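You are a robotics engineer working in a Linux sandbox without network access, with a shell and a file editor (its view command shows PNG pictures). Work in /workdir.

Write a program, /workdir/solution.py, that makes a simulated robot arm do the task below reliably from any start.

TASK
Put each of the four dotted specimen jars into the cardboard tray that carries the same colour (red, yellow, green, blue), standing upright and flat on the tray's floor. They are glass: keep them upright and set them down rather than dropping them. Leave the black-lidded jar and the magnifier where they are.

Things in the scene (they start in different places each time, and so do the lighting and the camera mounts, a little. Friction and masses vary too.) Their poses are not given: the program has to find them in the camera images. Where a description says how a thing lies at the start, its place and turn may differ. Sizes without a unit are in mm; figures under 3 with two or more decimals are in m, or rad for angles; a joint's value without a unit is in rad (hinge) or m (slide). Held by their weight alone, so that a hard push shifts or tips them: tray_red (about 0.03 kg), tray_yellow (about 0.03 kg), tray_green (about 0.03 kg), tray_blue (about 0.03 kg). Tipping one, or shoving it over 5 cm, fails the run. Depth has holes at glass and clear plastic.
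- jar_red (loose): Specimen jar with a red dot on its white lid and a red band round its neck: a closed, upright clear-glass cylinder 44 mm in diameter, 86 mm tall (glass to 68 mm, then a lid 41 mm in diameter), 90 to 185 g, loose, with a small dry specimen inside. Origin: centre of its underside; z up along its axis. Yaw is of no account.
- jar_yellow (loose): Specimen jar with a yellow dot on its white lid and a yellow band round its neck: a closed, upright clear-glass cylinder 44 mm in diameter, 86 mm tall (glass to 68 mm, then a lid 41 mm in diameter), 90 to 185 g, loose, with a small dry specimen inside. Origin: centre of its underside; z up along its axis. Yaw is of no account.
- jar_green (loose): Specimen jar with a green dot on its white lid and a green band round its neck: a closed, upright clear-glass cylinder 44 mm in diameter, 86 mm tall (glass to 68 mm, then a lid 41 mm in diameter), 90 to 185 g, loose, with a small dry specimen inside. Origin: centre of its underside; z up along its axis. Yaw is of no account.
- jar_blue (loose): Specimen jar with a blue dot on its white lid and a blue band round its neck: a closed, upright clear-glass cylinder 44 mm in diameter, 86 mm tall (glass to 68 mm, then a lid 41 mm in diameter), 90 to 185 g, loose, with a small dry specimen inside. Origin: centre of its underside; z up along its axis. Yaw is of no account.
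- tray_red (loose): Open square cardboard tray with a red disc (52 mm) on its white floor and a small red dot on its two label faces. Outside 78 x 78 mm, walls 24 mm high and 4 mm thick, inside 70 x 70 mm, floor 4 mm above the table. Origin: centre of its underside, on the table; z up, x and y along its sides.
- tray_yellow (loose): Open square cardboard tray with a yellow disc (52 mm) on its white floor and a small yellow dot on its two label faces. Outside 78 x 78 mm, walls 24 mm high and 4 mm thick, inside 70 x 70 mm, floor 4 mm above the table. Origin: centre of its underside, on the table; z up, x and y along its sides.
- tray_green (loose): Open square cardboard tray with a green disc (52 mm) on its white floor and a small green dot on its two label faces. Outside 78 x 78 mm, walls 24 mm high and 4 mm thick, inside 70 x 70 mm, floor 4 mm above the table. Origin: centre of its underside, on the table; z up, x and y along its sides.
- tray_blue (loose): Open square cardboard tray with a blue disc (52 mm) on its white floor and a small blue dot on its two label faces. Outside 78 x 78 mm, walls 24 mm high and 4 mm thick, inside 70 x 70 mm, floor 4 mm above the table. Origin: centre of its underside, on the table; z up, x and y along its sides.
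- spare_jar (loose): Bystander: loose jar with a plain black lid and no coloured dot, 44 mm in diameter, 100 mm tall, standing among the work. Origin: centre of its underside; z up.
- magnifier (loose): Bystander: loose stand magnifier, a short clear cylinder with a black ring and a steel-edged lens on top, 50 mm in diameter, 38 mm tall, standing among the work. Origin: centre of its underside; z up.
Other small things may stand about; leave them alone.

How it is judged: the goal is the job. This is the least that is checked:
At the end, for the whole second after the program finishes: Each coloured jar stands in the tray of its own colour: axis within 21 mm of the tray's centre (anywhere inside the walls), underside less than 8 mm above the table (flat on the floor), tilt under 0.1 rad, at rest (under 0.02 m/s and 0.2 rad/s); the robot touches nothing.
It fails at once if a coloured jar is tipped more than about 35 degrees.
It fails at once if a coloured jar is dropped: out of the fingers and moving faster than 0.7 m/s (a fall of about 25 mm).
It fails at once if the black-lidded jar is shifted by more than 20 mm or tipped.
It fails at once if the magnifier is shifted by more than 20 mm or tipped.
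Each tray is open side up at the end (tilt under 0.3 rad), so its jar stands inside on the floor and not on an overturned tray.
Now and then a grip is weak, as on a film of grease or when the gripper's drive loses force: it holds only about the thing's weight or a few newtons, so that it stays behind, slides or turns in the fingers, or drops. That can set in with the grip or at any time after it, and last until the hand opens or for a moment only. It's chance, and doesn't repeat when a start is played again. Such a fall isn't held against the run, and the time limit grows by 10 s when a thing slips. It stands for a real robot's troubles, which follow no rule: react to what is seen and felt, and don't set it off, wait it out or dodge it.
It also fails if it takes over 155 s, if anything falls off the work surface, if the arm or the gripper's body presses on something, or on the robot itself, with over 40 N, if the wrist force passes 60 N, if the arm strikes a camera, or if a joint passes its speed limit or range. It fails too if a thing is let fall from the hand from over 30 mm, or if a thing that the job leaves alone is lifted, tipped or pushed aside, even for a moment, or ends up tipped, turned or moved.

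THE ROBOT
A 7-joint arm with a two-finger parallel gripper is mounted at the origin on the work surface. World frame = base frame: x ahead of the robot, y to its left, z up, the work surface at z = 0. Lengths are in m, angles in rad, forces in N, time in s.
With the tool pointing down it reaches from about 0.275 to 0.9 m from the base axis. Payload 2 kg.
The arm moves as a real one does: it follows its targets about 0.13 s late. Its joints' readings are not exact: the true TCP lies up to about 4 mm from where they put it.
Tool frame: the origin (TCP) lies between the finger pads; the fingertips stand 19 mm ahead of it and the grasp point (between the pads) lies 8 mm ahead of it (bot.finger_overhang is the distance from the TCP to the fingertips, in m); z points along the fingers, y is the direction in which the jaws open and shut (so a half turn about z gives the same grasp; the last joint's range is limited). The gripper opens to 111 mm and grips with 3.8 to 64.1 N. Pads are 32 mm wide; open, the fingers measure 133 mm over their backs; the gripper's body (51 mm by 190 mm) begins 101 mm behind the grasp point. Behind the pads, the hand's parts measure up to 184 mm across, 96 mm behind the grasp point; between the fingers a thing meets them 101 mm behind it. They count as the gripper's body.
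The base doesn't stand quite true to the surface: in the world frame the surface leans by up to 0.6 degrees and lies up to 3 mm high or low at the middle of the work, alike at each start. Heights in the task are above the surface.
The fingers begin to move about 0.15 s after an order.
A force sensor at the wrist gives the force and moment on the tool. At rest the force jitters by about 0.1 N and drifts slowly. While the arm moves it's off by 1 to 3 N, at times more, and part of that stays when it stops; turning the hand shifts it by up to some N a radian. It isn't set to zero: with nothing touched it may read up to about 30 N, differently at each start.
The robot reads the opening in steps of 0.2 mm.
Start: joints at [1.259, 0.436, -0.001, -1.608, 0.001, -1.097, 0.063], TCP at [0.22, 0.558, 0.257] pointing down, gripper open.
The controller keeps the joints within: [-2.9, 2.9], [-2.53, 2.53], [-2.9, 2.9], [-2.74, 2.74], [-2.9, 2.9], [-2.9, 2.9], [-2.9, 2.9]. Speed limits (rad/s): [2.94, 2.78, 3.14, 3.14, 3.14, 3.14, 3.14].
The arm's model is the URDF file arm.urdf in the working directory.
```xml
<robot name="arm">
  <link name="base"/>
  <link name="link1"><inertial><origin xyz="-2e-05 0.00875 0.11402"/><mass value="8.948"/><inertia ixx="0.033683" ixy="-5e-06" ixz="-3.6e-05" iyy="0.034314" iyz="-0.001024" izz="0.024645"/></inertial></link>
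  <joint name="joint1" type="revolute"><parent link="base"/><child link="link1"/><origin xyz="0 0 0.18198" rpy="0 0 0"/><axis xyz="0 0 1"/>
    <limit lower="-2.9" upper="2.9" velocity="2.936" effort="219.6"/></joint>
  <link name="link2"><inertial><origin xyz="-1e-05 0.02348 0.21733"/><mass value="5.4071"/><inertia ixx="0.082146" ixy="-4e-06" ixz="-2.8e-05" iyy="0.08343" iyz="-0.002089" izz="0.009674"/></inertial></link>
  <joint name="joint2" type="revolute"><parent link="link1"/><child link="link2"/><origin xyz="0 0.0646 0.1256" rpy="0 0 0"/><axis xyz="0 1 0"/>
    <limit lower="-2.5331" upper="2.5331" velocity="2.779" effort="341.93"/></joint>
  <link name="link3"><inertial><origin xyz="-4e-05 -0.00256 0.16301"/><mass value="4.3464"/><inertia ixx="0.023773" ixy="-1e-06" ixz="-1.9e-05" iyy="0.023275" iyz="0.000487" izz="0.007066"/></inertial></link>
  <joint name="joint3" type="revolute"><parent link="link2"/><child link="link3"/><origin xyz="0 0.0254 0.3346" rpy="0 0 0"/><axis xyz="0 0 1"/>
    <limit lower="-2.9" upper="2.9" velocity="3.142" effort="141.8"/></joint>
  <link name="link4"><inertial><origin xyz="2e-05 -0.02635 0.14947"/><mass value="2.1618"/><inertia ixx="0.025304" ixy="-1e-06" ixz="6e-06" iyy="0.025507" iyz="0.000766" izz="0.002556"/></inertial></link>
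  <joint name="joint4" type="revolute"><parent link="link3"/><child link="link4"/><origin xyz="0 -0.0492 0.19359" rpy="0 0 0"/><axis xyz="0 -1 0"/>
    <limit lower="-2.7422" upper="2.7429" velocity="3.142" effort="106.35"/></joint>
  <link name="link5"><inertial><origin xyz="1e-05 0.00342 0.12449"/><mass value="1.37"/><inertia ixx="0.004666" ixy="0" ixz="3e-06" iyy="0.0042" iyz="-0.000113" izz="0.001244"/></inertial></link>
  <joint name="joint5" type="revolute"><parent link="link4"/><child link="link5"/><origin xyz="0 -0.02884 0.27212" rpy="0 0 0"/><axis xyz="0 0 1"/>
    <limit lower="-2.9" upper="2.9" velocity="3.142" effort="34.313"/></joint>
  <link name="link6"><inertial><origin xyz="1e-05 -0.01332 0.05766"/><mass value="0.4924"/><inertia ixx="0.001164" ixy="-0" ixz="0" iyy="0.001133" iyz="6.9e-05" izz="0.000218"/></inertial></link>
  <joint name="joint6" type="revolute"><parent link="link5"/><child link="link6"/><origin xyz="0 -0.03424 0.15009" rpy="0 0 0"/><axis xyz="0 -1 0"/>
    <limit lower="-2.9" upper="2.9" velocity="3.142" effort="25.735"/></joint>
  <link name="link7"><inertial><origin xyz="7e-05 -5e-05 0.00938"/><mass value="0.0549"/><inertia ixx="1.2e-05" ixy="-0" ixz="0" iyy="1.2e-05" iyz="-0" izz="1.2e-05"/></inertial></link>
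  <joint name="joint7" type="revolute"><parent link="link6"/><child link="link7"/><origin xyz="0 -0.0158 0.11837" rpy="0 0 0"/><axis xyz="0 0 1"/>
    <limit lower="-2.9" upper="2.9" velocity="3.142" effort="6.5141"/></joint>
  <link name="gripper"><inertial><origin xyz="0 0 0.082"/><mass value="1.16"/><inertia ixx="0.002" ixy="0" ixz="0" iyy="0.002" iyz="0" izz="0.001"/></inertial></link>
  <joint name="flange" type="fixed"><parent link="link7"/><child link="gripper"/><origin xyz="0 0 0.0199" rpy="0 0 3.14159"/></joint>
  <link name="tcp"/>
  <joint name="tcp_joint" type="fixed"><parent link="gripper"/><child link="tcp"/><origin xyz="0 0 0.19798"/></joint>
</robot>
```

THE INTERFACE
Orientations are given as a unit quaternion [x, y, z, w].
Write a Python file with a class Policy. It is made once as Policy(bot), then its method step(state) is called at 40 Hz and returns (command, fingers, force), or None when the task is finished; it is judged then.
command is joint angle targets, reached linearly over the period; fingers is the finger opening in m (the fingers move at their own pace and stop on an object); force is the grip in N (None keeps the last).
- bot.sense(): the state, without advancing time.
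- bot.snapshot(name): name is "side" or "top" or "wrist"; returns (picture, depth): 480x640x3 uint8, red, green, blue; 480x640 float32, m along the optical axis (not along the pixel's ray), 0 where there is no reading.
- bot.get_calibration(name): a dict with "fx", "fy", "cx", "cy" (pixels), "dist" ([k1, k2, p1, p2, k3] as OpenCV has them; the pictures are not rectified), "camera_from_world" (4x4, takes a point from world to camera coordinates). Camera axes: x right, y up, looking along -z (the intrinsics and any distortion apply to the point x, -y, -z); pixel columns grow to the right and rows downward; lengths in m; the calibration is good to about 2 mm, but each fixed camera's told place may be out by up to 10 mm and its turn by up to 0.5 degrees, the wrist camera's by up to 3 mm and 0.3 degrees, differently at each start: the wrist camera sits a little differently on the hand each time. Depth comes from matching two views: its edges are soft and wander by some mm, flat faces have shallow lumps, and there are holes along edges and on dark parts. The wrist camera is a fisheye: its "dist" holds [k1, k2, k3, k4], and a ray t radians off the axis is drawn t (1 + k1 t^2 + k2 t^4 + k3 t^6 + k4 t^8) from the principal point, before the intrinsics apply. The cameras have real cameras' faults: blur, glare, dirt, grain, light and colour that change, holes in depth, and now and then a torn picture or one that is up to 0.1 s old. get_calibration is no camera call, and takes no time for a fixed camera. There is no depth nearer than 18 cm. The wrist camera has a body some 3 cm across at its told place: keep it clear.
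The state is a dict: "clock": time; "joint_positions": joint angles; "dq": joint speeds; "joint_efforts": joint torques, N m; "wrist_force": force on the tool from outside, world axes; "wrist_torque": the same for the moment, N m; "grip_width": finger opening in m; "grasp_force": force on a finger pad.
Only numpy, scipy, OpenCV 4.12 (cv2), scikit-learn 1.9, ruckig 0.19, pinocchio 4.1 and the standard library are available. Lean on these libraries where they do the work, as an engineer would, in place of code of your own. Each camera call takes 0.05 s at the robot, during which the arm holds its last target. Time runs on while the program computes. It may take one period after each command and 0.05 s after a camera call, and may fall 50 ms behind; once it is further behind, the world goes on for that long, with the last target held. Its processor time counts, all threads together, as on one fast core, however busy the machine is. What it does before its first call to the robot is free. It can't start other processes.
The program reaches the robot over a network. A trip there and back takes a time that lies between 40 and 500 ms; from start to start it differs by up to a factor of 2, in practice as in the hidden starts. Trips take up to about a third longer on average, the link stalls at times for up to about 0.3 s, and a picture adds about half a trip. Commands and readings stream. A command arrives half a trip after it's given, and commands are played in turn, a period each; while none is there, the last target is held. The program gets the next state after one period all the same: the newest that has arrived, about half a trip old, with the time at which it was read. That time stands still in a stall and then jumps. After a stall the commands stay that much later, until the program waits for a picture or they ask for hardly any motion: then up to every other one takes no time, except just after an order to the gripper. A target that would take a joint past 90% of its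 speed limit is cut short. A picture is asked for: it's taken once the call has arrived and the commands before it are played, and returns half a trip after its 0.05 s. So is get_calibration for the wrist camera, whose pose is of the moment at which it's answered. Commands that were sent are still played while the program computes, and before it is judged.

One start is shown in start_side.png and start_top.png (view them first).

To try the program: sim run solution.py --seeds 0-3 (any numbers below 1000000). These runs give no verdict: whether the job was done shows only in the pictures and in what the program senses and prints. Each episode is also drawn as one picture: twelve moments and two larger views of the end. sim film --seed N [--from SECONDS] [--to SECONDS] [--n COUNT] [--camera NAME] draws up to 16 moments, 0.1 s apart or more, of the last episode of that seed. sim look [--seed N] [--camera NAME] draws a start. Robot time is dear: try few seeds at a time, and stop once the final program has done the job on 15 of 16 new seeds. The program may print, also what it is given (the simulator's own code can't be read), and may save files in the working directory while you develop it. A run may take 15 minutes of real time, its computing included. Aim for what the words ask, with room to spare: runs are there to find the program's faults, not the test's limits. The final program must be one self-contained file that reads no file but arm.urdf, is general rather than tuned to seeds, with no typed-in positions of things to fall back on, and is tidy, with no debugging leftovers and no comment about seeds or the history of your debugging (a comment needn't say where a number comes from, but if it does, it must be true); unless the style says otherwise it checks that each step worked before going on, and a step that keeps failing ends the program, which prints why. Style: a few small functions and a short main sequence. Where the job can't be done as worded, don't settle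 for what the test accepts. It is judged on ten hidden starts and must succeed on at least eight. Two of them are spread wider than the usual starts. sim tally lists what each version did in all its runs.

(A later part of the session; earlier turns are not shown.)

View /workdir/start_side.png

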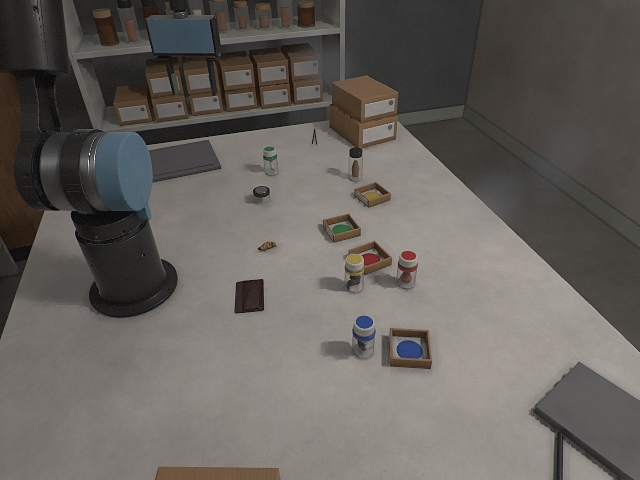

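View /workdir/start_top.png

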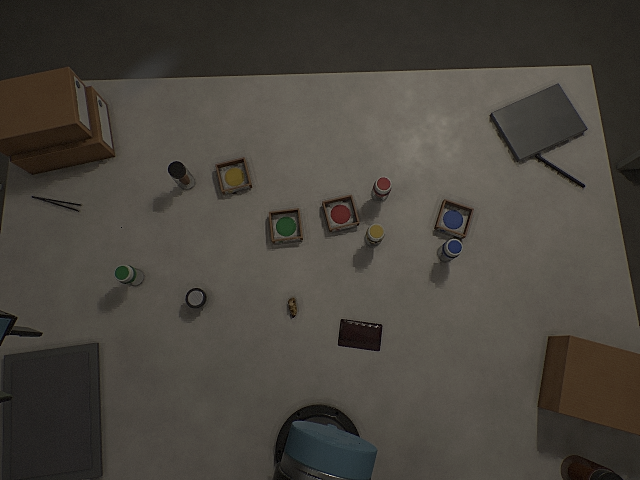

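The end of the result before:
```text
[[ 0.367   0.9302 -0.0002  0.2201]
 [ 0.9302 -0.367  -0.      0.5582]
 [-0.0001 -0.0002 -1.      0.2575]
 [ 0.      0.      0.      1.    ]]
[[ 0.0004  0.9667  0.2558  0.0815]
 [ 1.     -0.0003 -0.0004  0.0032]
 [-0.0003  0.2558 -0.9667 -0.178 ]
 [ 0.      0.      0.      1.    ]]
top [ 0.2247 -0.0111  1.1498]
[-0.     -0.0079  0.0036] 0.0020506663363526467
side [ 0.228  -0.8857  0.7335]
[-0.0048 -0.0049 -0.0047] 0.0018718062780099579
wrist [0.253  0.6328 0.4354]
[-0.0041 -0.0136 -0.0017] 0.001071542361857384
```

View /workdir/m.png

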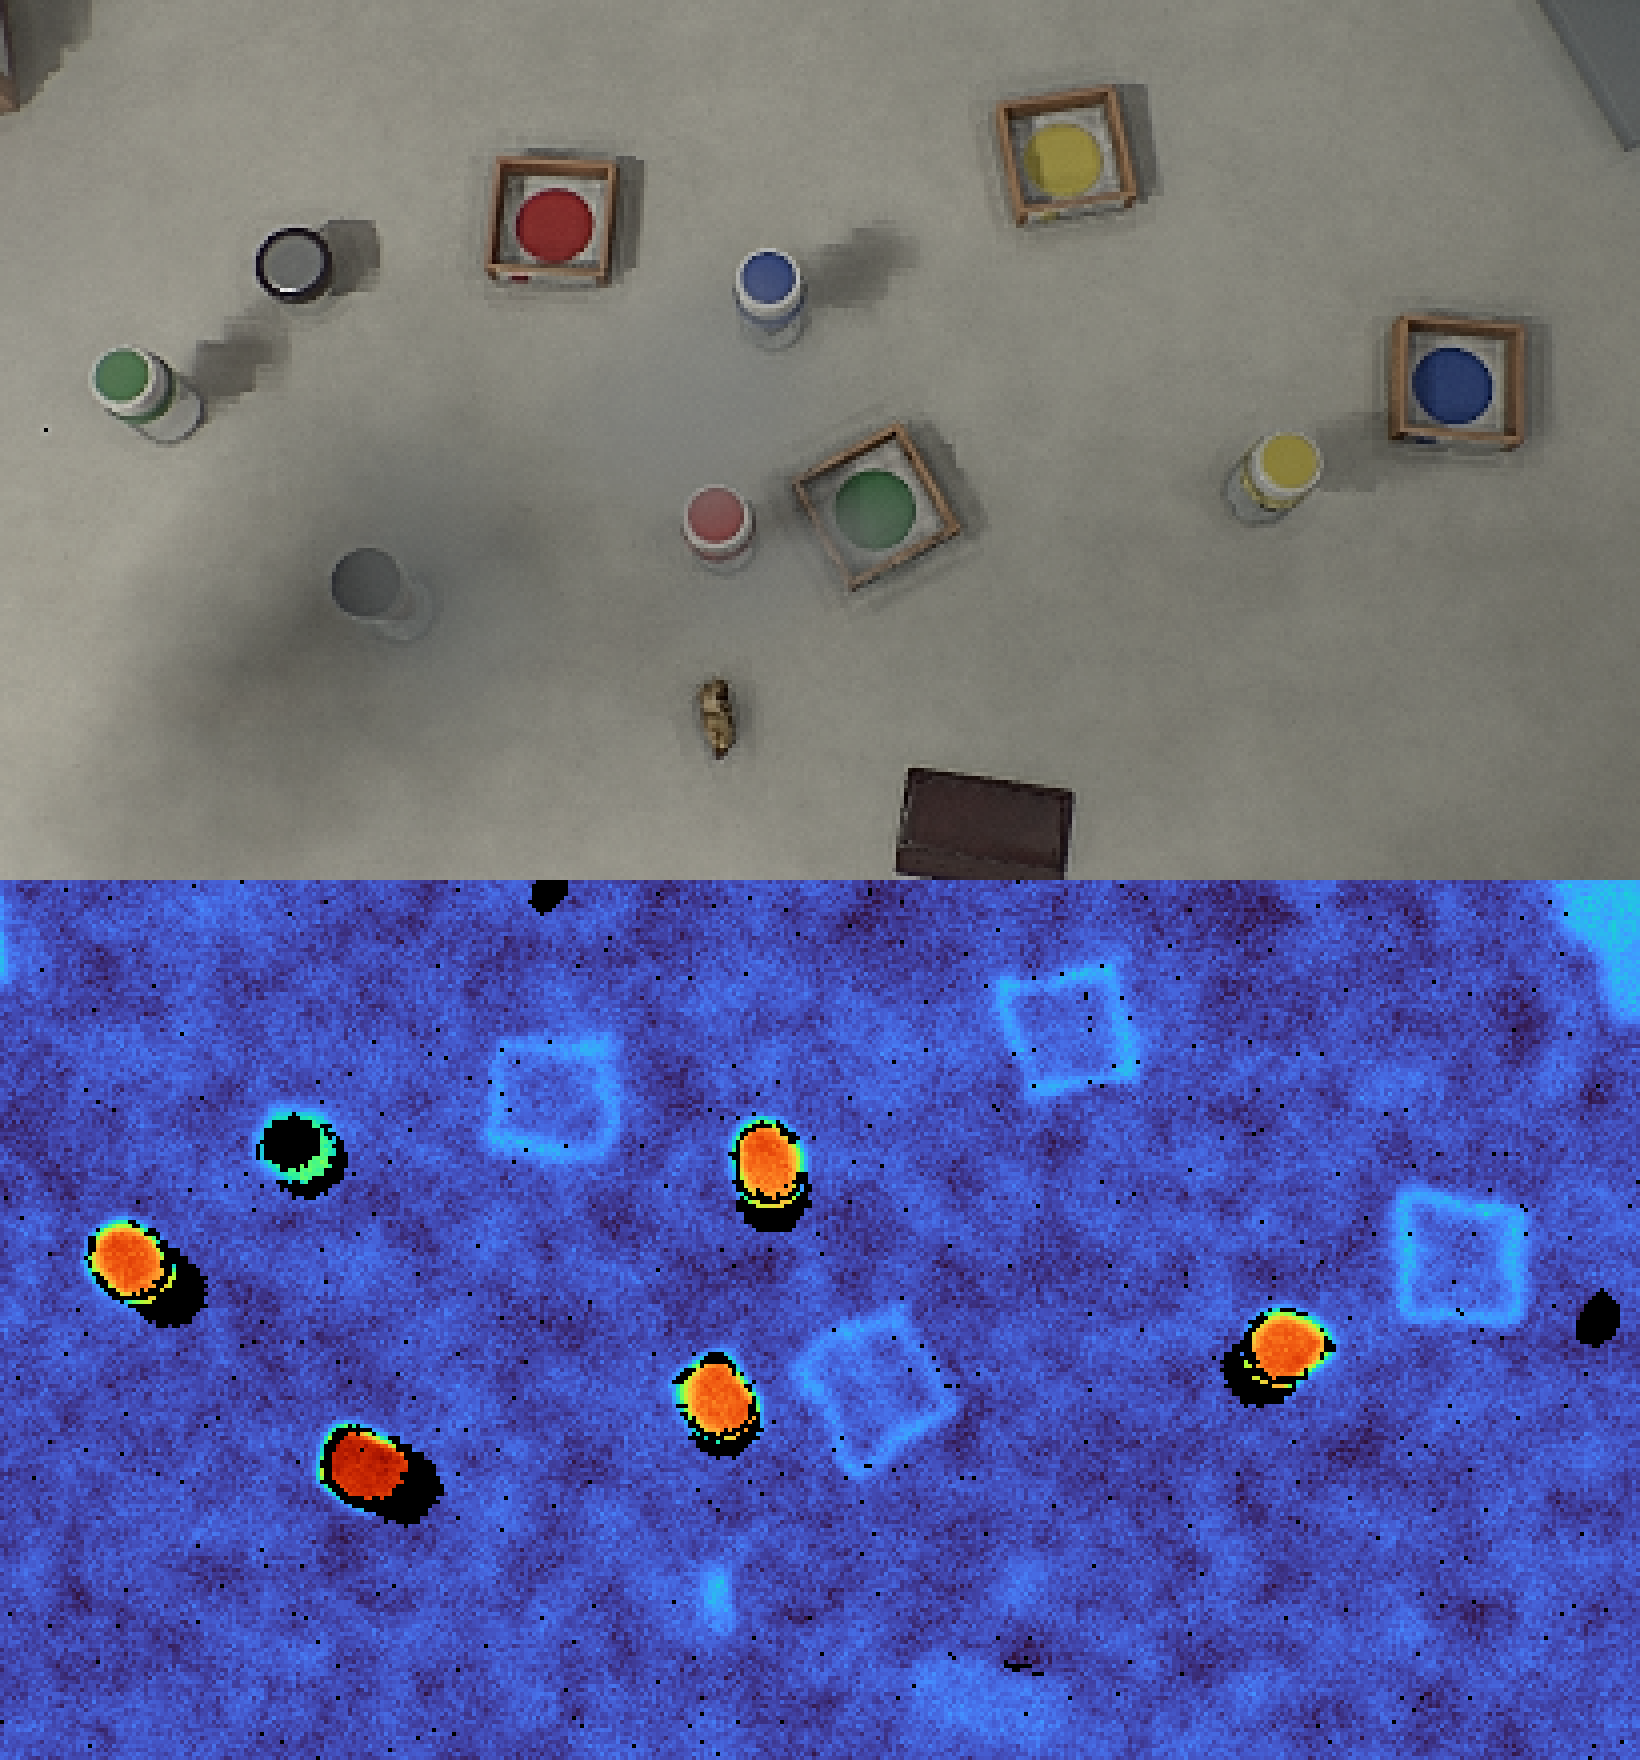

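```bash
cd /workdir; cat > solution.py <<'E'
"""Put four specimen jars into the trays of their colours.

The fixed cameras give a rough map, the wrist camera gives exact places, and the
wrist force tells when a jar stands. Every action is a generator that yields once
per control period. A pose is (x, y, z, yaw) of the TCP with the tool pointing down.
"""
import cv2
import numpy as np
import pinocchio as pin
import ruckig
from scipy.spatial import cKDTree

PERIOD = 0.025
ATTEMPTS = 4
HUES = {"red": (357, 22), "yellow": (54, 20), "green": (132, 45), "blue": (226, 32)}  # centre, half width

JAR_RADIUS, JAR_HEIGHT, TRAY_FLOOR, TRAY_WALL, TALLEST = 0.022, 0.086, 0.004, 0.024, 0.100
LID_DOT, TRAY_DISC = (0.0155, JAR_HEIGHT), (0.026, TRAY_FLOOR)  # radius, height
NEAREST, FARTHEST = 0.29, 0.88  # reach from the base axis
LOOK_Z = 0.165                  # TCP height at which the empty hand clears everything
GRIP_Z = 0.062                  # TCP above a held jar's underside
OPENING, GRIP_FORCE = 0.072, 25.0
FREE_SPEED, CARRY_SPEED, LIFT_SPEED, TOUCH_SPEED = 0.45, 0.2, 0.12, 0.01
TOUCH_FORCE = 3.5


class StepFailed(Exception):
    """A step did not have the result it should have."""


def turned(xy, angle):
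    c, s = np.cos(angle), np.sin(angle)
    return xy @ np.array([[c, s], [-s, c]])


def bearing(point):
    return np.arctan2(point[1], point[0])


def distance(a, b=np.zeros(2)):
    """Horizontal distance, by default from the base axis."""
    return np.linalg.norm(a[..., :2] - b[..., :2], axis=-1)


# ---------------------------------------------------------------- seeing

class View:
    """One picture, with the table's plane and the points (x, y, height) that stand on it."""

    def __init__(self, bot, camera, centre=np.array([0.5, 0.0]), span=0.75, shift=np.zeros(2)):
        picture, depth = bot.snapshot(camera)
        cal = bot.get_calibration(camera)
        self.lens = cv2.fisheye if camera == "wrist" else cv2
        self.matrix = np.array([[cal["fx"], 0, cal["cx"]], [0, cal["fy"], cal["cy"]], [0, 0, 1]])
        self.dist = np.array(cal["dist"], float)
        frame = np.linalg.inv(cal["camera_from_world"])
        self.axes, self.origin = frame[:3, :3] * [1, -1, -1], frame[:3, 3] + [*shift, 0]

        rows, cols = np.nonzero(depth)
        rays = self.lens.undistortPoints(np.c_[cols, rows][:, None].astype(float), self.matrix, self.dist)
        cloud = np.c_[rays[:, 0], np.ones(len(rays))] * depth[rows, cols, None] @ self.axes.T + self.origin
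        near = distance(cloud, centre) < span
        table = np.flatnonzero(near & (abs(cloud[:, 2]) < 0.03))[::5]
        if len(table) < 200:
            raise StepFailed(f"the {camera} camera does not see the table")
        terms = np.c_[cloud[:, :2], np.ones(len(cloud))]
        for tolerance in (0.008, 0.004, 0.003):
            self.plane = np.linalg.lstsq(terms[table], cloud[table, 2], rcond=None)[0]
            table = table[abs(terms[table] @ self.plane - cloud[table, 2]) < tolerance]
        cloud[:, 2] -= terms @ self.plane

        self.things = cloud[near & (cloud[:, 2] > 0.011) & (cloud[:, 2] < TALLEST + 0.025)]
        self.heights = np.full(depth.shape, np.nan, np.float32)
        self.heights[rows, cols] = cloud[:, 2]
        white = np.median(picture[rows[table], cols[table]], axis=0)
        self.picture = (picture / np.maximum(white, 1)).astype(np.float32)

    def table_z(self, xy):
        return xy @ self.plane[:2] + self.plane[2]

    def find(self, colour, disc, centre, span, cell, use_depth=True):
        """Return (x, y, table z) under a level disc of this colour, radius and height, or None."""
        radius, height = disc
        steps = np.arange(-span, span, cell)
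        grid = np.dstack(np.meshgrid(steps, steps)) + centre[:2]
        local = (np.dstack([grid, self.table_z(grid) + height]) - self.origin) @ self.axes
        pixels = self.lens.projectPoints(local.reshape(-1, 1, 3), np.zeros(3), np.zeros(3), self.matrix, self.dist)[0]
        pixels = pixels.reshape(grid.shape).astype(np.float32)
        plan = cv2.remap(self.picture, pixels, None, cv2.INTER_LINEAR)
        hue, saturation, _ = cv2.split(cv2.cvtColor(plan + 0.1, cv2.COLOR_RGB2HSV))
        middle, width = HUES[colour]
        tint = saturation * np.clip(1 - (((hue - middle + 180) % 360 - 180) / width) ** 2, 0, 1)

        half = round(1.3 * radius / cell)
        spokes = np.hypot(*np.mgrid[-half:half + 1, -half:half + 1])
        shape = np.clip(radius / cell + 0.5 - spokes, 0, 1).astype(np.float32)
        score = np.pad(cv2.matchTemplate(tint, shape, cv2.TM_CCOEFF_NORMED), half)
        score[cv2.filter2D(tint, -1, shape / shape.sum()) < 0.05] = 0
        if use_depth:
            score[abs(cv2.remap(self.heights, pixels, None, cv2.INTER_NEAREST) - height) > 0.03] = 0
        best = np.unravel_index(score.argmax(), score.shape)
        self.score = score[best]
        if score[best] < 0.7:
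            return None
        return np.array([*grid[best], self.table_z(grid[best])])


def without_specks(points):
    return points[cKDTree(points).query_ball_point(points, 0.008, return_length=True) >= 5]


def survey(bot):
    """Rough places of the jars and the trays, and the points of all that stands on the table."""
    places, things = {}, []
    wanted = [(colour, disc) for colour in HUES for disc in (LID_DOT, TRAY_DISC)]
    for camera in ("top", "side") * 2:
        view = View(bot, camera)
        things.append(without_specks(view.things))
        for key in wanted:
            if places.get(key) is None:
                places[key] = view.find(*key, np.array([0.5, 0.0]), 0.8, 0.003)
    return places, np.vstack(things)


def look(arm, colour, disc, near, turn=0.0):
    """Hover over a disc; return its place, once two wrist pictures agree on it, and the view."""
    yield from arm.travel(near, bearing(near) + turn)
    last = None
    for _ in range(5):
        view = arm.view()
        place = view.find(colour, disc, near, 0.08, 0.001)
        if place is not None:
            if last is not None and distance(place, last) < 0.002:
                return (place + last) / 2, view
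            last = place
        yield
    raise StepFailed(f"no {colour} {'lid' if disc == LID_DOT else 'tray'} is seen under the hand")


# ---------------------------------------------------------------- planning

def roomiest_yaw(place, things):
    """The yaw that keeps the open fingers farthest from the neighbours of a place."""
    tall = things[(things[:, 2] > TRAY_WALL + 0.004) & (distance(things, place) > JAR_RADIUS + 0.014)]

    def merit(turn):
        offset = abs(turned(tall[:, :2] - place[:2], -bearing(place) - turn))
        gaps = distance(np.maximum(offset - [0.016, OPENING / 2 + 0.015], 0))
        return gaps.min(initial=0.03) - 0.002 * abs(turn)

    return bearing(place) + max(np.radians(np.arange(-90, 91, 5)), key=merit)


def carry_route(start, goal, things):
    """A curve round what stands in the way, and the height of what it still passes over."""
    things = things[(distance(things, start) > JAR_RADIUS + 0.014)]
    cells = np.unique(np.round(things / [0.005, 0.005, 0.01]), axis=0) * [0.005, 0.005, 0.01]
    t = np.linspace(0, 1, 60)[:, None]
    along = goal[:2] - start[:2]
    aside = turned(along / np.linalg.norm(along), np.pi / 2)
    bends = np.linspace(-0.4, 0.4, 21)
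    routes = np.array([start[:2] + t * along + 3 * t * (1 - t) * (a * (1 - t) + b * t) * aside
                       for a in bends for b in bends])
    under = np.zeros(routes.shape[:2])
    for level in np.unique(cells[:, 2]):
        gaps = cKDTree(cells[cells[:, 2] == level, :2]).query(routes, distance_upper_bound=JAR_RADIUS + 0.02)[0]
        under[np.isfinite(gaps)] = level
    out_of_reach = (distance(routes) < NEAREST + 0.03) | (distance(routes) > FARTHEST - 0.05)
    toll = 1 + 4 * (under > 0) + 1000 * out_of_reach
    cost = (distance(routes[:, 1:], routes[:, :-1]) * toll[:, 1:]).sum(1) + 5 * under.max(1)
    return routes[cost.argmin()], max(under[cost.argmin()].max(), TRAY_WALL)


# ---------------------------------------------------------------- moving

class Arm:
    """The arm's targets and latest state, and the moves that change them."""

    def __init__(self, bot):
        self.model = pin.buildModelFromUrdf("arm.urdf")
        self.data, self.tcp = self.model.createData(), self.model.getFrameId("tcp")
        self.bot, self.state = bot, bot.sense()
        self.joints = np.array(self.state["joint_positions"])
        self.fingers, self.camera_shift = OPENING, np.zeros(2)
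        tool = self.tool_frame()
        self.pose = self.home = np.array([*tool.translation, bearing(tool.rotation[:, 0])])

    def tool_frame(self):
        pin.framesForwardKinematics(self.model, self.data, self.joints)
        return self.data.oMf[self.tcp].copy()

    def view(self):
        return View(self.bot, "wrist", self.pose, 0.2, turned(self.camera_shift, self.pose[3]))

    def aim(self, pose):
        """Set the joint targets for a pose near the last one; joint 3 stays as it is."""
        self.pose, free = pose, [0, 1, 3, 4, 5, 6]
        rotation = pin.rpy.rpyToMatrix(np.pi, 0, pose[3])
        for _ in range(3):
            tool = self.tool_frame()
            error = np.r_[pose[:3] - tool.translation, pin.log3(rotation @ tool.rotation.T)]
            jac = pin.computeFrameJacobian(self.model, self.data, self.joints, self.tcp, pin.LOCAL_WORLD_ALIGNED)[:, free]
            self.joints[free] += np.linalg.solve(jac.T @ jac + 1e-4 * np.eye(6), jac.T @ error)

    def wait(self, seconds):
        end = self.state["clock"] + seconds
        while self.state["clock"] < end:
            yield

    def settle(self):
        end = self.state["clock"] + 1.5
        while self.state["clock"] < end and (abs(self.state["dq"]).max() > 0.01
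                                             or abs(self.state["joint_positions"] - self.joints).max() > 0.005):
            yield

    def follow(self, poses, speed, stop=lambda: False):
        """Move smoothly through the poses and come to rest; return whether stop() cut it short."""
        poses = np.vstack([self.pose, poses])
        marks = np.r_[0, np.cumsum(np.linalg.norm(np.diff(poses, axis=0) * [1, 1, 1, 0.2], axis=1) + 1e-6)]
        timer, now, after = ruckig.Ruckig(1, PERIOD), ruckig.InputParameter(1), ruckig.OutputParameter(1)
        now.target_position = [marks[-1]]
        now.max_velocity, now.max_acceleration, now.max_jerk = [speed], [0.3 + 1.5 * speed], [5.0]
        result, stopped = ruckig.Result.Working, False
        while result == ruckig.Result.Working:
            if not stopped and stop():
                now.control_interface, stopped = ruckig.ControlInterface.Velocity, True
            result = timer.update(now, after)
            after.pass_to_input(now)
            self.aim(np.array([np.interp(after.new_position[0], marks, column) for column in poses.T]))
            yield
        yield from self.settle()
        return stopped

    def move_to_height(self, z, speed=LIFT_SPEED, stop=lambda: False):
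        return (yield from self.follow([*self.pose[:2], z, self.pose[3]], speed, stop))

    def travel(self, place, yaw, z=LOOK_Z):
        """Rise, then swing the empty hand round the base to a place."""
        if self.pose[2] < LOOK_Z - 0.001:
            yield from self.move_to_height(LOOK_Z, CARRY_SPEED)
        reach, angle, zs, yaws = np.linspace([distance(self.pose), bearing(self.pose), *self.pose[2:]],
                                             [distance(place), bearing(place), z, yaw], 100).T
        yield from self.follow(np.c_[reach * np.cos(angle), reach * np.sin(angle), zs, yaws], FREE_SPEED)
        yield from self.wait(0.1)

    def set_fingers(self, opening):
        self.fingers, width = opening, np.inf
        yield from self.wait(0.35)
        while abs(self.state["grip_width"] - width) > 0.0003:
            width = self.state["grip_width"]
            yield from self.wait(0.15)

    def holds_glass(self):
        return abs(self.state["grip_width"] - 2 * JAR_RADIUS) < 0.002


# ---------------------------------------------------------------- the job

def centre_camera(arm, colour, jar):
    """Find the wrist camera's sideways error from two looks at a lid, half a turn apart."""
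    left, _ = yield from look(arm, colour, LID_DOT, jar, np.pi / 2)
    right, _ = yield from look(arm, colour, LID_DOT, jar, -np.pi / 2)
    arm.camera_shift = turned((left - right)[:2] / 2, -arm.pose[3])
    print("shift", arm.camera_shift)


def lid_in_hand(arm, colour):
    view = arm.view()
    height = arm.pose[2] - GRIP_Z + JAR_HEIGHT - view.table_z(arm.pose[:2])
    lid = view.find(colour, (LID_DOT[0], height), arm.pose, 0.05, 0.0005, use_depth=False)
    print("in hand", arm.state["clock"], view.score, None if lid is None else turned(lid[:2] - arm.pose[:2], -arm.pose[3]), arm.state["grip_width"])
    return lid


def set_down(arm, floor_z):
    """Lower the held jar until the wrist feels it stand, and let go."""
    yield from arm.move_to_height(floor_z + GRIP_Z + 0.006, 0.05)
    rest = arm.state["wrist_force"][2]
    touched = yield from arm.move_to_height(floor_z + GRIP_Z - 0.008, TOUCH_SPEED,
                                            lambda: arm.state["wrist_force"][2] - rest > TOUCH_FORCE)
    print("touch", touched, arm.pose[2] - floor_z - GRIP_Z, arm.state["wrist_force"][2] - rest)
    yield from arm.set_fingers(OPENING)


def job(arm):
    places, things = survey(arm.bot)
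    print(places)
    order = sorted(HUES, key=lambda c: -bearing(places[c, LID_DOT]))
    yield from centre_camera(arm, order[0], places[order[0], LID_DOT])
    for colour in order:
        tray, view = yield from look(arm, colour, TRAY_DISC, places[colour, TRAY_DISC])
        print(colour, "tray", tray - places[colour, TRAY_DISC], view.score)
        things = np.vstack([things[distance(things, tray) > 0.1], without_specks(view.things)])
        jar, view = yield from look(arm, colour, LID_DOT, places[colour, LID_DOT])
        print(colour, "jar", jar - places[colour, LID_DOT], view.score)
        things = np.vstack([things[distance(things, jar) > 0.1], without_specks(view.things)])
        yaw, end_yaw = roomiest_yaw(jar, things), roomiest_yaw(tray, things)
        route, under = carry_route(jar, tray, things)
        print("turns", yaw - bearing(jar), end_yaw - bearing(tray), "under", under)
        yield from arm.travel(jar, yaw)
        yield from arm.move_to_height(jar[2] + GRIP_Z)
        yield from arm.set_fingers(0.0)
        lid_in_hand(arm, colour)
        z = max(jar[2], tray[2]) + GRIP_Z + under + 0.03
        yield from arm.move_to_height(z)
        lid_in_hand(arm, colour)
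        if arm.holds_glass():
            yield from arm.follow(np.c_[route, np.linspace([z, yaw], [z, end_yaw], len(route))], CARRY_SPEED, lambda: not arm.holds_glass())
            lid_in_hand(arm, colour)
        if arm.holds_glass():
            yield from set_down(arm, tray[2] + TRAY_FLOOR)
            jar, view = yield from look(arm, colour, LID_DOT, tray, end_yaw - bearing(tray))
            print("placed", jar - tray, view.score)
            things = np.vstack([things[distance(things, places[colour, LID_DOT]) > 0.045], without_specks(view.things)])
        else:
            yield from arm.set_fingers(OPENING)


class Policy:
    def __init__(self, bot):
        cv2.setNumThreads(1)
        self.arm = Arm(bot)
        self.job = job(self.arm)

    def step(self, state):
        self.arm.state = state
        try:
            next(self.job)
        except StopIteration:
            return None
        except StepFailed as why:
            print(f"Stopped: {why}")
            return None
        return self.arm.joints.copy(), self.arm.fingers, GRIP_FORCE
E
cat > tail.txt <<'E'

import pickle as _pk, time as _t
np.set_printoptions(precision=4, suppress=True, linewidth=200)
_P = Policy
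class _Bot:
    def __init__(s, b): s.b=b; s.shots=[]
    def sense(s): return s.b.sense()
    def snapshot(s, n):
        r=s.b.snapshot(n); s.shots.append([n,r[0],r[1],None,s.b.sense(),s.arm.pose.copy()]); return r
    def get_calibration(s, n):
        c=s.b.get_calibration(n)
        if s.shots: s.shots[-1][3]=c
        return c
class Policy(_P):
    def __init__(s, bot):
        s.b=_Bot(bot); _P.__init__(s,s.b); s.b.arm=s.arm; s.log=[]
    def step(s, st):
        r=None
        try:
            r=_P.step(s,st); s.log.append((st,s.arm.pose.copy(),r)); return r
        finally:
            if r is None:
                f='data/run_%d.pkl'%(abs(s.b.shots[0][3]['camera_from_world'][0,1:].sum())*1e7%1e5)
                _pk.dump((s.log,s.b.shots),open(f,'wb')); print(f)
E
cat solution.py tail.txt > dev.py
cat > t2.py <<'E'
import pickle,glob,time,numpy as np,solution as S
d=pickle.load(open(glob.glob('data/probe*')[0],'rb'))
class B:
    def snapshot(s,n): return d[n][:2]
    def get_calibration(s,n): return d[n][2]
    def sense(s): return d['st']
for n in('top','side'):
    t=time.time();v=S.View(B(),n);print(time.time()-t)
    for c in S.HUES:
        for k in (S.LID_DOT,S.TRAY_DISC):
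            t=time.time();print(n,c,k,v.find(c,k,np.array([.5,0]),.8,.003),v.score,time.time()-t)
p,th=S.survey(B());t=time.time()
for c in S.HUES: print(S.carry_route(p[c,S.LID_DOT],p[c,S.TRAY_DISC],th)[1],time.time()-t)
a=S.Arm(B());Q=[]
for _ in a.travel(np.array([.25,-.2]),-2.):
    a.state=dict(a.state,clock=a.state['clock']+.025,joint_positions=a.joints.copy());Q.append(a.joints.copy())
print(len(Q),abs(np.diff(Q,axis=0)).max(0)*40,Q[-1],a.tool_frame())
E
python t2.py
```

```text
0.15200161933898926
top red (0.0155, 0.086) [0.444      0.049      0.00310287] 0.9471147 0.34293556213378906
top red (0.026, 0.004) [0.66       0.157      0.00228916] 0.9660996 0.2660520076751709
top yellow (0.0155, 0.086) [ 0.468      -0.29        0.00570033] 0.96218187 0.18746304512023926
top yellow (0.026, 0.004) [ 0.696      -0.179       0.00486439] 0.9875413 0.1796255111694336
top green (0.0155, 0.086) [5.40000000e-01 4.00000000e-01 4.20918106e-04] 0.9563395 0.18151426315307617
top green (0.026, 0.004) [ 0.465      -0.047       0.00383931] 0.8440397 0.18449974060058594
top blue (0.0155, 0.086) [0.591      0.016      0.00336465] 0.9479769 0.18443942070007324
top blue (0.026, 0.004) [ 0.534      -0.422       0.00671523] 0.97810715 0.18468618392944336
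0.0878455638885498
side red (0.0155, 0.086) [ 0.438       0.052      -0.00720395] 0.9677709 0.1883091926574707
side red (0.026, 0.004) [ 0.651       0.169      -0.00883949] 0.76060236 0.19009733200073242
side yellow (0.0155, 0.086) [ 0.462      -0.29       -0.00560247] 0.9559016 0.18047046661376953
side yellow (0.026, 0.004) [ 0.69       -0.173      -0.00731176] 0.9027601 0.18313193321228027
side green (0.0155, 0.086) [ 0.531       0.409      -0.00945612] 0.94493425 0.1752631664276123
side green (0.026, 0.004) [ 0.456      -0.041      -0.00682487] 0.84286827 0.1825556755065918
side blue (0.0155, 0.086) [ 0.585       0.019      -0.00776082] 0.96367437 0.18581533432006836
side blue (0.026, 0.004) [ 0.528     -0.419     -0.0052784] 0.9410511 0.17817044258117676
0.024 0.18879389762878418
0.03 0.35685038566589355
0.024 0.5882890224456787
0.024 0.7934303283691406
131 [8.22867439e-01 1.34669024e-01 0.00000000e+00 3.23001120e-01
 1.72259449e-04 1.88725530e-01 6.47492872e-01] [-5.54463656e-01  1.07206489e-01 -1.13330711e-03 -2.36652394e+00
  1.95807346e-04 -6.67862302e-01  1.44425846e+00]   R =
   -0.416147    -0.909297            0
   -0.909297     0.416147  3.88578e-16
-3.26392e-16  2.94228e-16           -1
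  p =  0.25  -0.2 0.165
```

```bash
cd /workdir; time sim run dev.py --seeds 0-1
```

```text
seed 0: stopped at 79.93 s: the program stopped with an error, or used up its computing time (79.93 s, 2.5 s of it while the program computed)
  peaks (forces smoothed over 0.04 s; joint_speed as a share of its limit): {'wrist_N': 54.79, 'joint_speed': 0.72}
  printed:
    Traceback (most recent call last):
      File "/workdir/dev.py", line 358, in step
        _pk.dump((s.log,s.b.shots),open(f,'wb')); print(f)
        ~~~~~~~~^^^^^^^^^^^^^^^^^^^^^^^^^^^^^^^^
    OSError: [Errno 27] File too large
    {('red', (0.0155, 0.086)): array([0.444 , 0.049 , 0.0031]), ('red', (0.026, 0.004)): array([0.66  , 0.157 , 0.0023]), ('yellow', (0.0155, 0.086)): array([ 0.468 , -0.29  ,  0.0057]), ('yellow', (0.026, 0.004)): array([ 0.696 , -0.179 ,  0.0049]), ('green', (0.0155, 0.086)): array([0.54  , 0.4   , 0.0004]), ('green', (0.026, 0.004)): array([ 0.465 , -0.047 ,  0.0038]), ('blue', (0.0155, 0.086)): array([0.591 , 0.016 , 0.0034]), ('blue', (0.026, 0.004)): array([ 0.534 , -0.422 ,  0.0067])}
    shift [0.0017 0.0006]
    green tray [-0.01    0.     -0.0066] 0.97186637
    green jar [-0.01    0.002  -0.0082] 0.9698316
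    turns 0.0 0.0 under 0.03
    in hand 15.6583 0.9466468 [-0.0003 -0.0004] 0.043571
    in hand 17.0583 0.9388512 [-0.0007 -0.0001] 0.043571
    in hand 20.4917 0.9432969 [0. 0.] 0.043571
    touch True -0.004249267909435042 54.525204757217736
    placed [-0.002   0.001  -0.0002] 0.963088
    red tray [-0.0105  0.001  -0.0079] 0.9775157
    red jar [-0.008 -0.001 -0.007] 0.9595244
    turns 0.8726646259971648 0.0 under 0.03
    in hand 36.375 0.9384202 [ 0.0006 -0.0008] 0.043571
    in hand 37.6667 0.9308619 [ 0.0003 -0.0004] 0.043571
    in hand 40.1583 0.9312774 [-0.0007 -0.0009] 0.043571
    touch True -0.0022494107563745397 16.113272651050366
    placed [-0.002   0.      0.0002] 0.9470301
    blue tray [-0.0045  0.003  -0.0068] 0.9770709
    blue jar [-0.008   0.     -0.0072] 0.9624522
    turns -0.3490658503988659 0.0 under 0.03
    in hand 54.15 0.9479464 [-0.0003 -0.0006] 0.043571
    in hand 55.4583 0.9388363 [-0.0003 -0.0006] 0.043571
    in hand 58.5667 0.9372884 [-0.0004 -0.0003] 0.043571
    touch True -0.0024993929005070956 15.005145900309284
    placed [-0.001   0.001  -0.0001] 0.9481315
    yellow tray [-0.007   0.0015 -0.007 ] 0.97798765
    yellow jar [-0.0055  0.     -0.0069] 0.9550993
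    turns 0.0 0.4363323129985824 under 0.03
    in hand 70.6667 0.9366198 [ 0.0003 -0.0004] 0.043571
    in hand 71.9583 0.9312675 [ 0.0003 -0.0004] 0.043571
    in hand 74.325 0.925643 [-0.0001 -0.0005] 0.043571
    touch True -0.0027493750446396653 13.46802193839881
    placed [-0.001   0.     -0.0002] 0.9364176
seed 1: stopped at 84.54 s: the program stopped with an error, or used up its computing time (84.54 s, 2.68 s of it while the program computed)
  peaks (forces smoothed over 0.04 s; joint_speed as a share of its limit): {'wrist_N': 49.29, 'joint_speed': 0.72}
  printed:
    Traceback (most recent call last):
      File "/workdir/dev.py", line 358, in step
        _pk.dump((s.log,s.b.shots),open(f,'wb')); print(f)
        ~~~~~~~~^^^^^^^^^^^^^^^^^^^^^^^^^^^^^^^^
    OSError: [Errno 27] File too large
    {('red', (0.0155, 0.086)): array([ 0.561 , -0.035 , -0.0116]), ('red', (0.026, 0.004)): array([ 0.405 , -0.431 , -0.0103]), ('yellow', (0.0155, 0.086)): array([ 0.396 ,  0.277 , -0.0123]), ('yellow', (0.026, 0.004)): array([ 0.672 ,  0.202 , -0.0124]), ('green', (0.0155, 0.086)): array([ 0.594 ,  0.322 , -0.0126]), ('green', (0.026, 0.004)): array([ 0.507 , -0.161 , -0.0112]), ('blue', (0.0155, 0.086)): array([ 0.537 ,  0.034 , -0.0118]), ('blue', (0.026, 0.004)): array([ 0.342 , -0.287 , -0.0106])}
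    shift [ 0.0002 -0.0019]
    yellow tray [ 0.005 -0.012  0.009] 0.98006904
    yellow jar [ 0.005  -0.015   0.0081] 0.95503646
    turns 0.0 0.0 under 0.024
    in hand 14.9167 0.9530965 [ 0.0004 -0.0003] 0.043571
    in hand 16.3 0.9380028 [ 0.0004 -0.0003] 0.043571
    in hand 18.675 0.94723576 [ 0.0005 -0.0001] 0.043571
    touch True -0.0027493750446396514 14.010102803093773
    placed [-0.002   0.     -0.0001] 0.93376523
    green tray [ 0.0045 -0.008   0.0113] 0.9620784
    green jar [ 0.0035 -0.014   0.0079] 0.9466617
    turns 0.0 0.0 under 0.03
    in hand 32.275 0.90569055 [-0.     -0.0011] 0.043571
    in hand 33.625 0.87366563 [-0.0007 -0.0013] 0.043571
    in hand 37.35 0.94538957 [0.0005 0.0002] 0.043571
    touch True -0.0034993214770373537 46.557276162691316
    placed [-0.002   0.0005  0.    ] 0.9610093
    blue tray [ 0.006  -0.008   0.0119] 0.9733585
    blue jar [ 0.0035 -0.011   0.01  ] 0.9548617
    turns -0.8726646259971648 1.0471975511965976 under 0.03
    in hand 52.4167 0.9553426 [0.0003 0.0004] 0.043571
    in hand 53.7833 0.9503174 [0.0003 0.0004] 0.043571
    in hand 57.1417 0.952904 [0.0002 0.0005] 0.043571
    touch True -0.003499321477037333 50.02916713178924
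    placed [0.     0.     0.0002] 0.948737
    red tray [ 0.004  -0.006   0.0125] 0.97548354
    red jar [ 0.005  -0.0105  0.0105] 0.96243286
    turns 0.0 0.0 under 0.03
    in hand 71.7 0.9437147 [0.0005 0.    ] 0.043571
    in hand 73.0917 0.9510666 [-0.  0.] 0.043571
    in hand 77.6417 0.9472915 [0.0007 0.    ] 0.043571
    touch True -0.003249339332904784 36.56376406915173
    placed [-0.001   0.002  -0.0001] 0.9465425
seed 0 drawn, picture: /workdir/pics/film_3_0.png
seed 1 drawn, picture: /workdir/pics/film_3_1.png
2 run

real	2m14.235s
user	0m0.039s
sys	0m0.008s
```

View /workdir/pics/film_3_0.png

```bash
cd /workdir; ls -la data; cat > t3.py <<'E'
import pickle,glob,numpy as np
np.set_printoptions(precision=2,suppress=True,linewidth=200)
f=sorted(glob.glob('data/run*'))[0]
u=pickle._Unpickler(open(f,'rb'))
try: u.load()
except Exception as e: print(repr(e))
log=[s for s in u.metastack+[u.stack] if s][0][0]
print(len(log))
F=np.array([l[0]['wrist_force'] for l in log]);i=F[:,2].argmax()
for l in log[i-75:i+25:2]: print('%.3f z %.4f'%(l[0]['clock'],l[1][2]),l[0]['wrist_force'],l[0]['grip_width'],round(l[0]['grasp_force'],1))
i=[k for k,l in enumerate(log) if l[2] and l[2][1]==0][0]
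for l in log[i-5:i+220:5]: print('%.3f z %.4f'%(l[0]['clock'],l[1][2]),l[0]['wrist_force'],l[0]['grip_width'],round(l[0]['grasp_force'],1))
E
python t3.py
```

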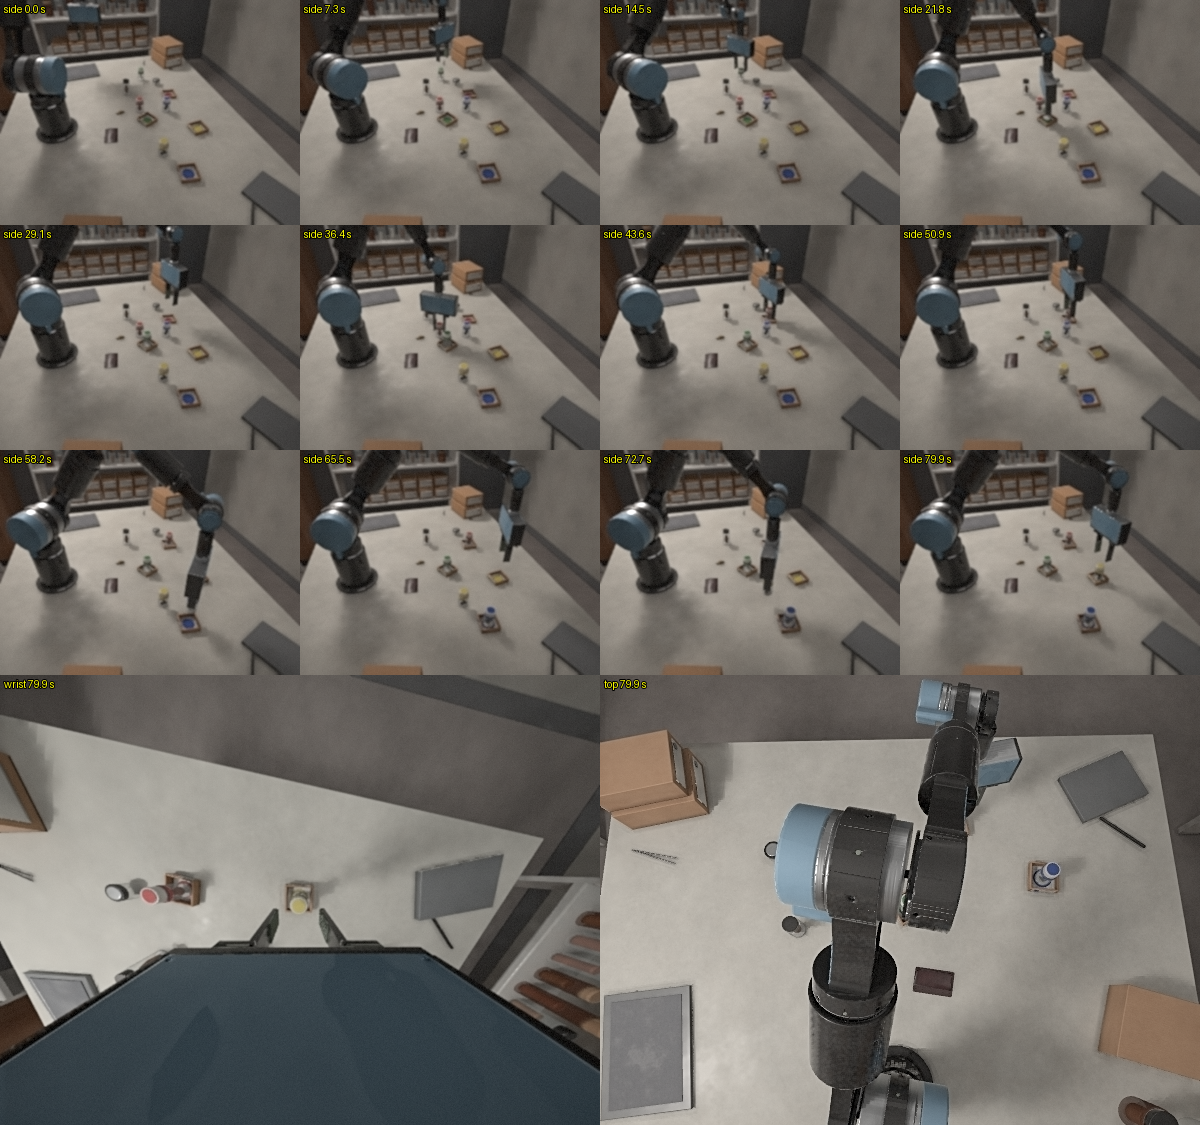

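```text
total 137384
drwxr-xr-x 2 agent agent     4096 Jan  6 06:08 .
drwxr-xr-x 4 agent agent     4096 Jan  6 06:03 ..
-rw-r--r-- 1 agent agent  6453079 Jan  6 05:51 probe_1799214706792.pkl
-rw-r--r-- 1 agent agent 67108864 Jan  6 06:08 run_1702.pkl
-rw-r--r-- 1 agent agent 67108864 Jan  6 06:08 run_55467.pkl
EOFError()
2888
58.192 z 0.0860 [-0.3  -4.02 -3.25] 0.043571 25.0
58.250 z 0.0835 [-0.08 -4.17 -3.54] 0.043571 25.0
58.292 z 0.0810 [ 0.11 -3.91 -3.66] 0.043571 25.0
58.342 z 0.0785 [ 0.19 -3.94 -3.22] 0.043571 25.0
58.400 z 0.0761 [ 0.39 -4.25 -3.25] 0.043571 25.0
58.442 z 0.0743 [-0.02 -4.29 -2.83] 0.043571 25.0
58.492 z 0.0735 [-0.41 -4.47 -3.06] 0.043571 25.0
58.542 z 0.0733 [ 0.29 -4.4  -2.96] 0.043571 25.0
58.592 z 0.0733 [ 0.89 -4.31 -3.2 ] 0.043571 25.0
58.650 z 0.0733 [ 0.22 -4.7  -3.08] 0.043571 25.0
58.700 z 0.0733 [ 0.42 -4.65 -3.5 ] 0.043571 25.0
58.742 z 0.0733 [ 0.21 -4.45 -3.44] 0.043571 25.0
58.800 z 0.0733 [ 0.2  -4.24 -3.31] 0.043571 25.0
58.842 z 0.0730 [ 0.34 -4.3  -3.45] 0.043571 25.0
58.892 z 0.0725 [ 0.37 -4.34 -3.28] 0.043571 25.0
58.942 z 0.0720 [ 0.34 -4.19 -3.21] 0.043571 25.0
58.992 z 0.0715 [ 0.2  -4.43 -3.26] 0.043571 25.0
59.042 z 0.0710 [ 0.23 -4.44 -3.32] 0.043571 25.0
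59.100 z 0.0705 [ 0.14 -4.49 -3.33] 0.043571 25.0
59.133 z 0.0700 [ 0.32 -4.34 -3.09] 0.043571 25.0
59.150 z 0.0695 [ 0.33 -4.24 -3.14] 0.043571 25.0
59.150 z 0.0690 [ 0.33 -4.24 -3.14] 0.043571 25.0
59.292 z 0.0685 [ 0.18 -4.25 -3.21] 0.043571 25.0
59.350 z 0.0680 [ 0.12 -4.38 -3.27] 0.043571 25.0
59.383 z 0.0675 [-0.14 -4.39 -3.13] 0.043571 25.0
59.442 z 0.0670 [ 0.17 -4.42 -3.27] 0.043571 25.0
59.483 z 0.0665 [ 0.4  -4.15 -3.18] 0.043571 25.0
59.533 z 0.0660 [ 0.32 -4.32 -3.19] 0.043571 25.0
59.600 z 0.0655 [ 0.34 -4.18 -3.27] 0.043571 25.0
59.642 z 0.0650 [ 0.41 -4.08 -3.15] 0.043571 25.0
59.692 z 0.0645 [ 0.15 -4.08 -3.14] 0.043571 25.0
59.733 z 0.0640 [ 1.74 -1.85  7.09] 0.043571 25.0
59.792 z 0.0638 [ 2.08  1.54 25.06] 0.043571 24.9
59.842 z 0.0638 [ 1.31  2.29 27.8 ] 0.043571 24.9
59.900 z 0.0638 [ 0.62  2.27 30.55] 0.043571 25.0
59.942 z 0.0638 [-0.34  4.18 43.41] 0.043571 25.0
59.983 z 0.0638 [-1.49  4.44 45.53] 0.043571 25.0
60.042 z 0.0638 [-1.27  3.1  40.37] 0.043571 25.0
60.092 z 0.0638 [-1.82  4.32 44.06] 0.043571 25.0
60.150 z 0.0638 [-1.78  3.44 40.37] 0.043571 25.0
60.192 z 0.0638 [-2.34  4.84 46.27] 0.043571 25.0
60.250 z 0.0638 [-2.43  4.84 46.68] 0.043571 25.0
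60.300 z 0.0638 [-2.35  4.88 46.73] 0.043571 25.0
60.342 z 0.0638 [-2.35  4.78 46.71] 0.043571 25.0
60.400 z 0.0638 [-2.31  4.88 46.64] 0.043571 25.0
60.450 z 0.0638 [-2.45  4.63 46.71] 0.043571 25.0
60.492 z 0.0638 [-2.36  4.74 46.72] 0.043571 25.0
60.542 z 0.0638 [-2.25  4.95 46.74] 0.043571 25.0
60.600 z 0.0638 [-2.38  4.92 46.62] 0.043571 25.0
60.650 z 0.0638 [-2.41  4.88 46.61] 0.043571 25.0
14.267 z 0.0578 [ 0.25 -4.43 -2.19] 0.071995 0.0
14.400 z 0.0578 [ 0.28 -4.16 -1.63] 0.071995 0.0
14.517 z 0.0578 [ 0.11 -4.13 -1.85] 0.071995 0.0
14.633 z 0.0578 [ 0.37 -4.4  -1.89] 0.07162099999999999 0.0
14.767 z 0.0578 [-1.54 -2.03  0.67] 0.043571 26.2
14.900 z 0.0578 [ 0.11 -3.92 -0.72] 0.043571 25.0
15.292 z 0.0594 [ 0.19 -4.07 -0.62] 0.043571 25.0
15.433 z 0.0678 [ 0.39 -4.21 -2.83] 0.043571 25.0
15.533 z 0.0821 [ 0.31 -3.92 -4.18] 0.043571 25.0
15.683 z 0.0970 [-0.01 -4.08 -4.07] 0.043571 25.0
15.792 z 0.1084 [ 0.52 -3.87 -4.23] 0.043571 25.0
15.925 z 0.1124 [ 0.55 -4.24 -3.45] 0.043571 25.0
16.058 z 0.1126 [ 0.19 -4.79 -3.43] 0.043571 25.0
16.175 z 0.1126 [ 0.2  -4.1  -2.99] 0.043571 25.0
16.300 z 0.1126 [ 0.35 -4.06 -3.53] 0.043571 25.0
16.633 z 0.1126 [ 0.4  -4.27 -3.62] 0.043571 25.0
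16.767 z 0.1126 [-0.11 -4.24 -3.49] 0.043571 25.0
16.883 z 0.1126 [-0.46 -4.06 -3.45] 0.043571 25.0
17.008 z 0.1126 [-0.34 -4.15 -3.18] 0.043571 25.0
17.125 z 0.1126 [-0.03 -3.91 -3.57] 0.043571 25.0
17.267 z 0.1126 [ 0.44 -5.17 -4.17] 0.043571 25.0
17.392 z 0.1126 [-0.1  -5.09 -4.57] 0.043571 25.0
17.508 z 0.1126 [ 0.39 -4.33 -4.05] 0.043571 25.0
17.625 z 0.1126 [-0.23 -4.09 -3.29] 0.043571 25.0
17.750 z 0.1126 [-0.59 -3.95 -3.23] 0.043571 25.0
17.892 z 0.1126 [ 0.75 -3.42 -2.85] 0.043571 25.0
18.008 z 0.1126 [-0.09 -4.12 -3.82] 0.043571 25.0
18.133 z 0.1126 [ 0.07 -3.65 -3.49] 0.043571 25.0
18.258 z 0.1126 [ 1.06 -3.89 -2.93] 0.043571 25.0
18.392 z 0.1126 [ 1.61 -4.52 -3.7 ] 0.043571 25.0
18.508 z 0.1126 [ 0.62 -4.46 -3.58] 0.043571 25.0
18.642 z 0.1126 [ 0.32 -4.52 -3.45] 0.043571 25.0
18.975 z 0.1117 [ 0.11 -4.29 -3.49] 0.043571 25.0
19.108 z 0.1065 [ 0.   -4.48 -3.57] 0.043571 25.0
19.225 z 0.1003 [ 0.19 -4.49 -2.97] 0.043571 25.0
19.358 z 0.0940 [ 0.28 -4.27 -3.42] 0.043571 25.0
19.475 z 0.0878 [-0.06 -4.44 -3.62] 0.043571 25.0
19.608 z 0.0815 [-0.12 -4.34 -3.44] 0.043571 25.0
19.725 z 0.0753 [-0.06 -4.26 -3.36] 0.043571 25.0
19.850 z 0.0697 [ 0.06 -4.32 -3.5 ] 0.043571 25.0
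19.975 z 0.0686 [-0.16 -4.26 -3.44] 0.043571 25.0
20.108 z 0.0686 [-0.09 -4.09 -3.96] 0.043571 25.0
20.217 z 0.0682 [ 0.02 -3.98 -3.31] 0.043571 25.0
20.358 z 0.0670 [-0.05 -4.13 -3.43] 0.043571 25.0
20.475 z 0.0658 [ 0.2  -4.17 -3.55] 0.043571 25.0
```

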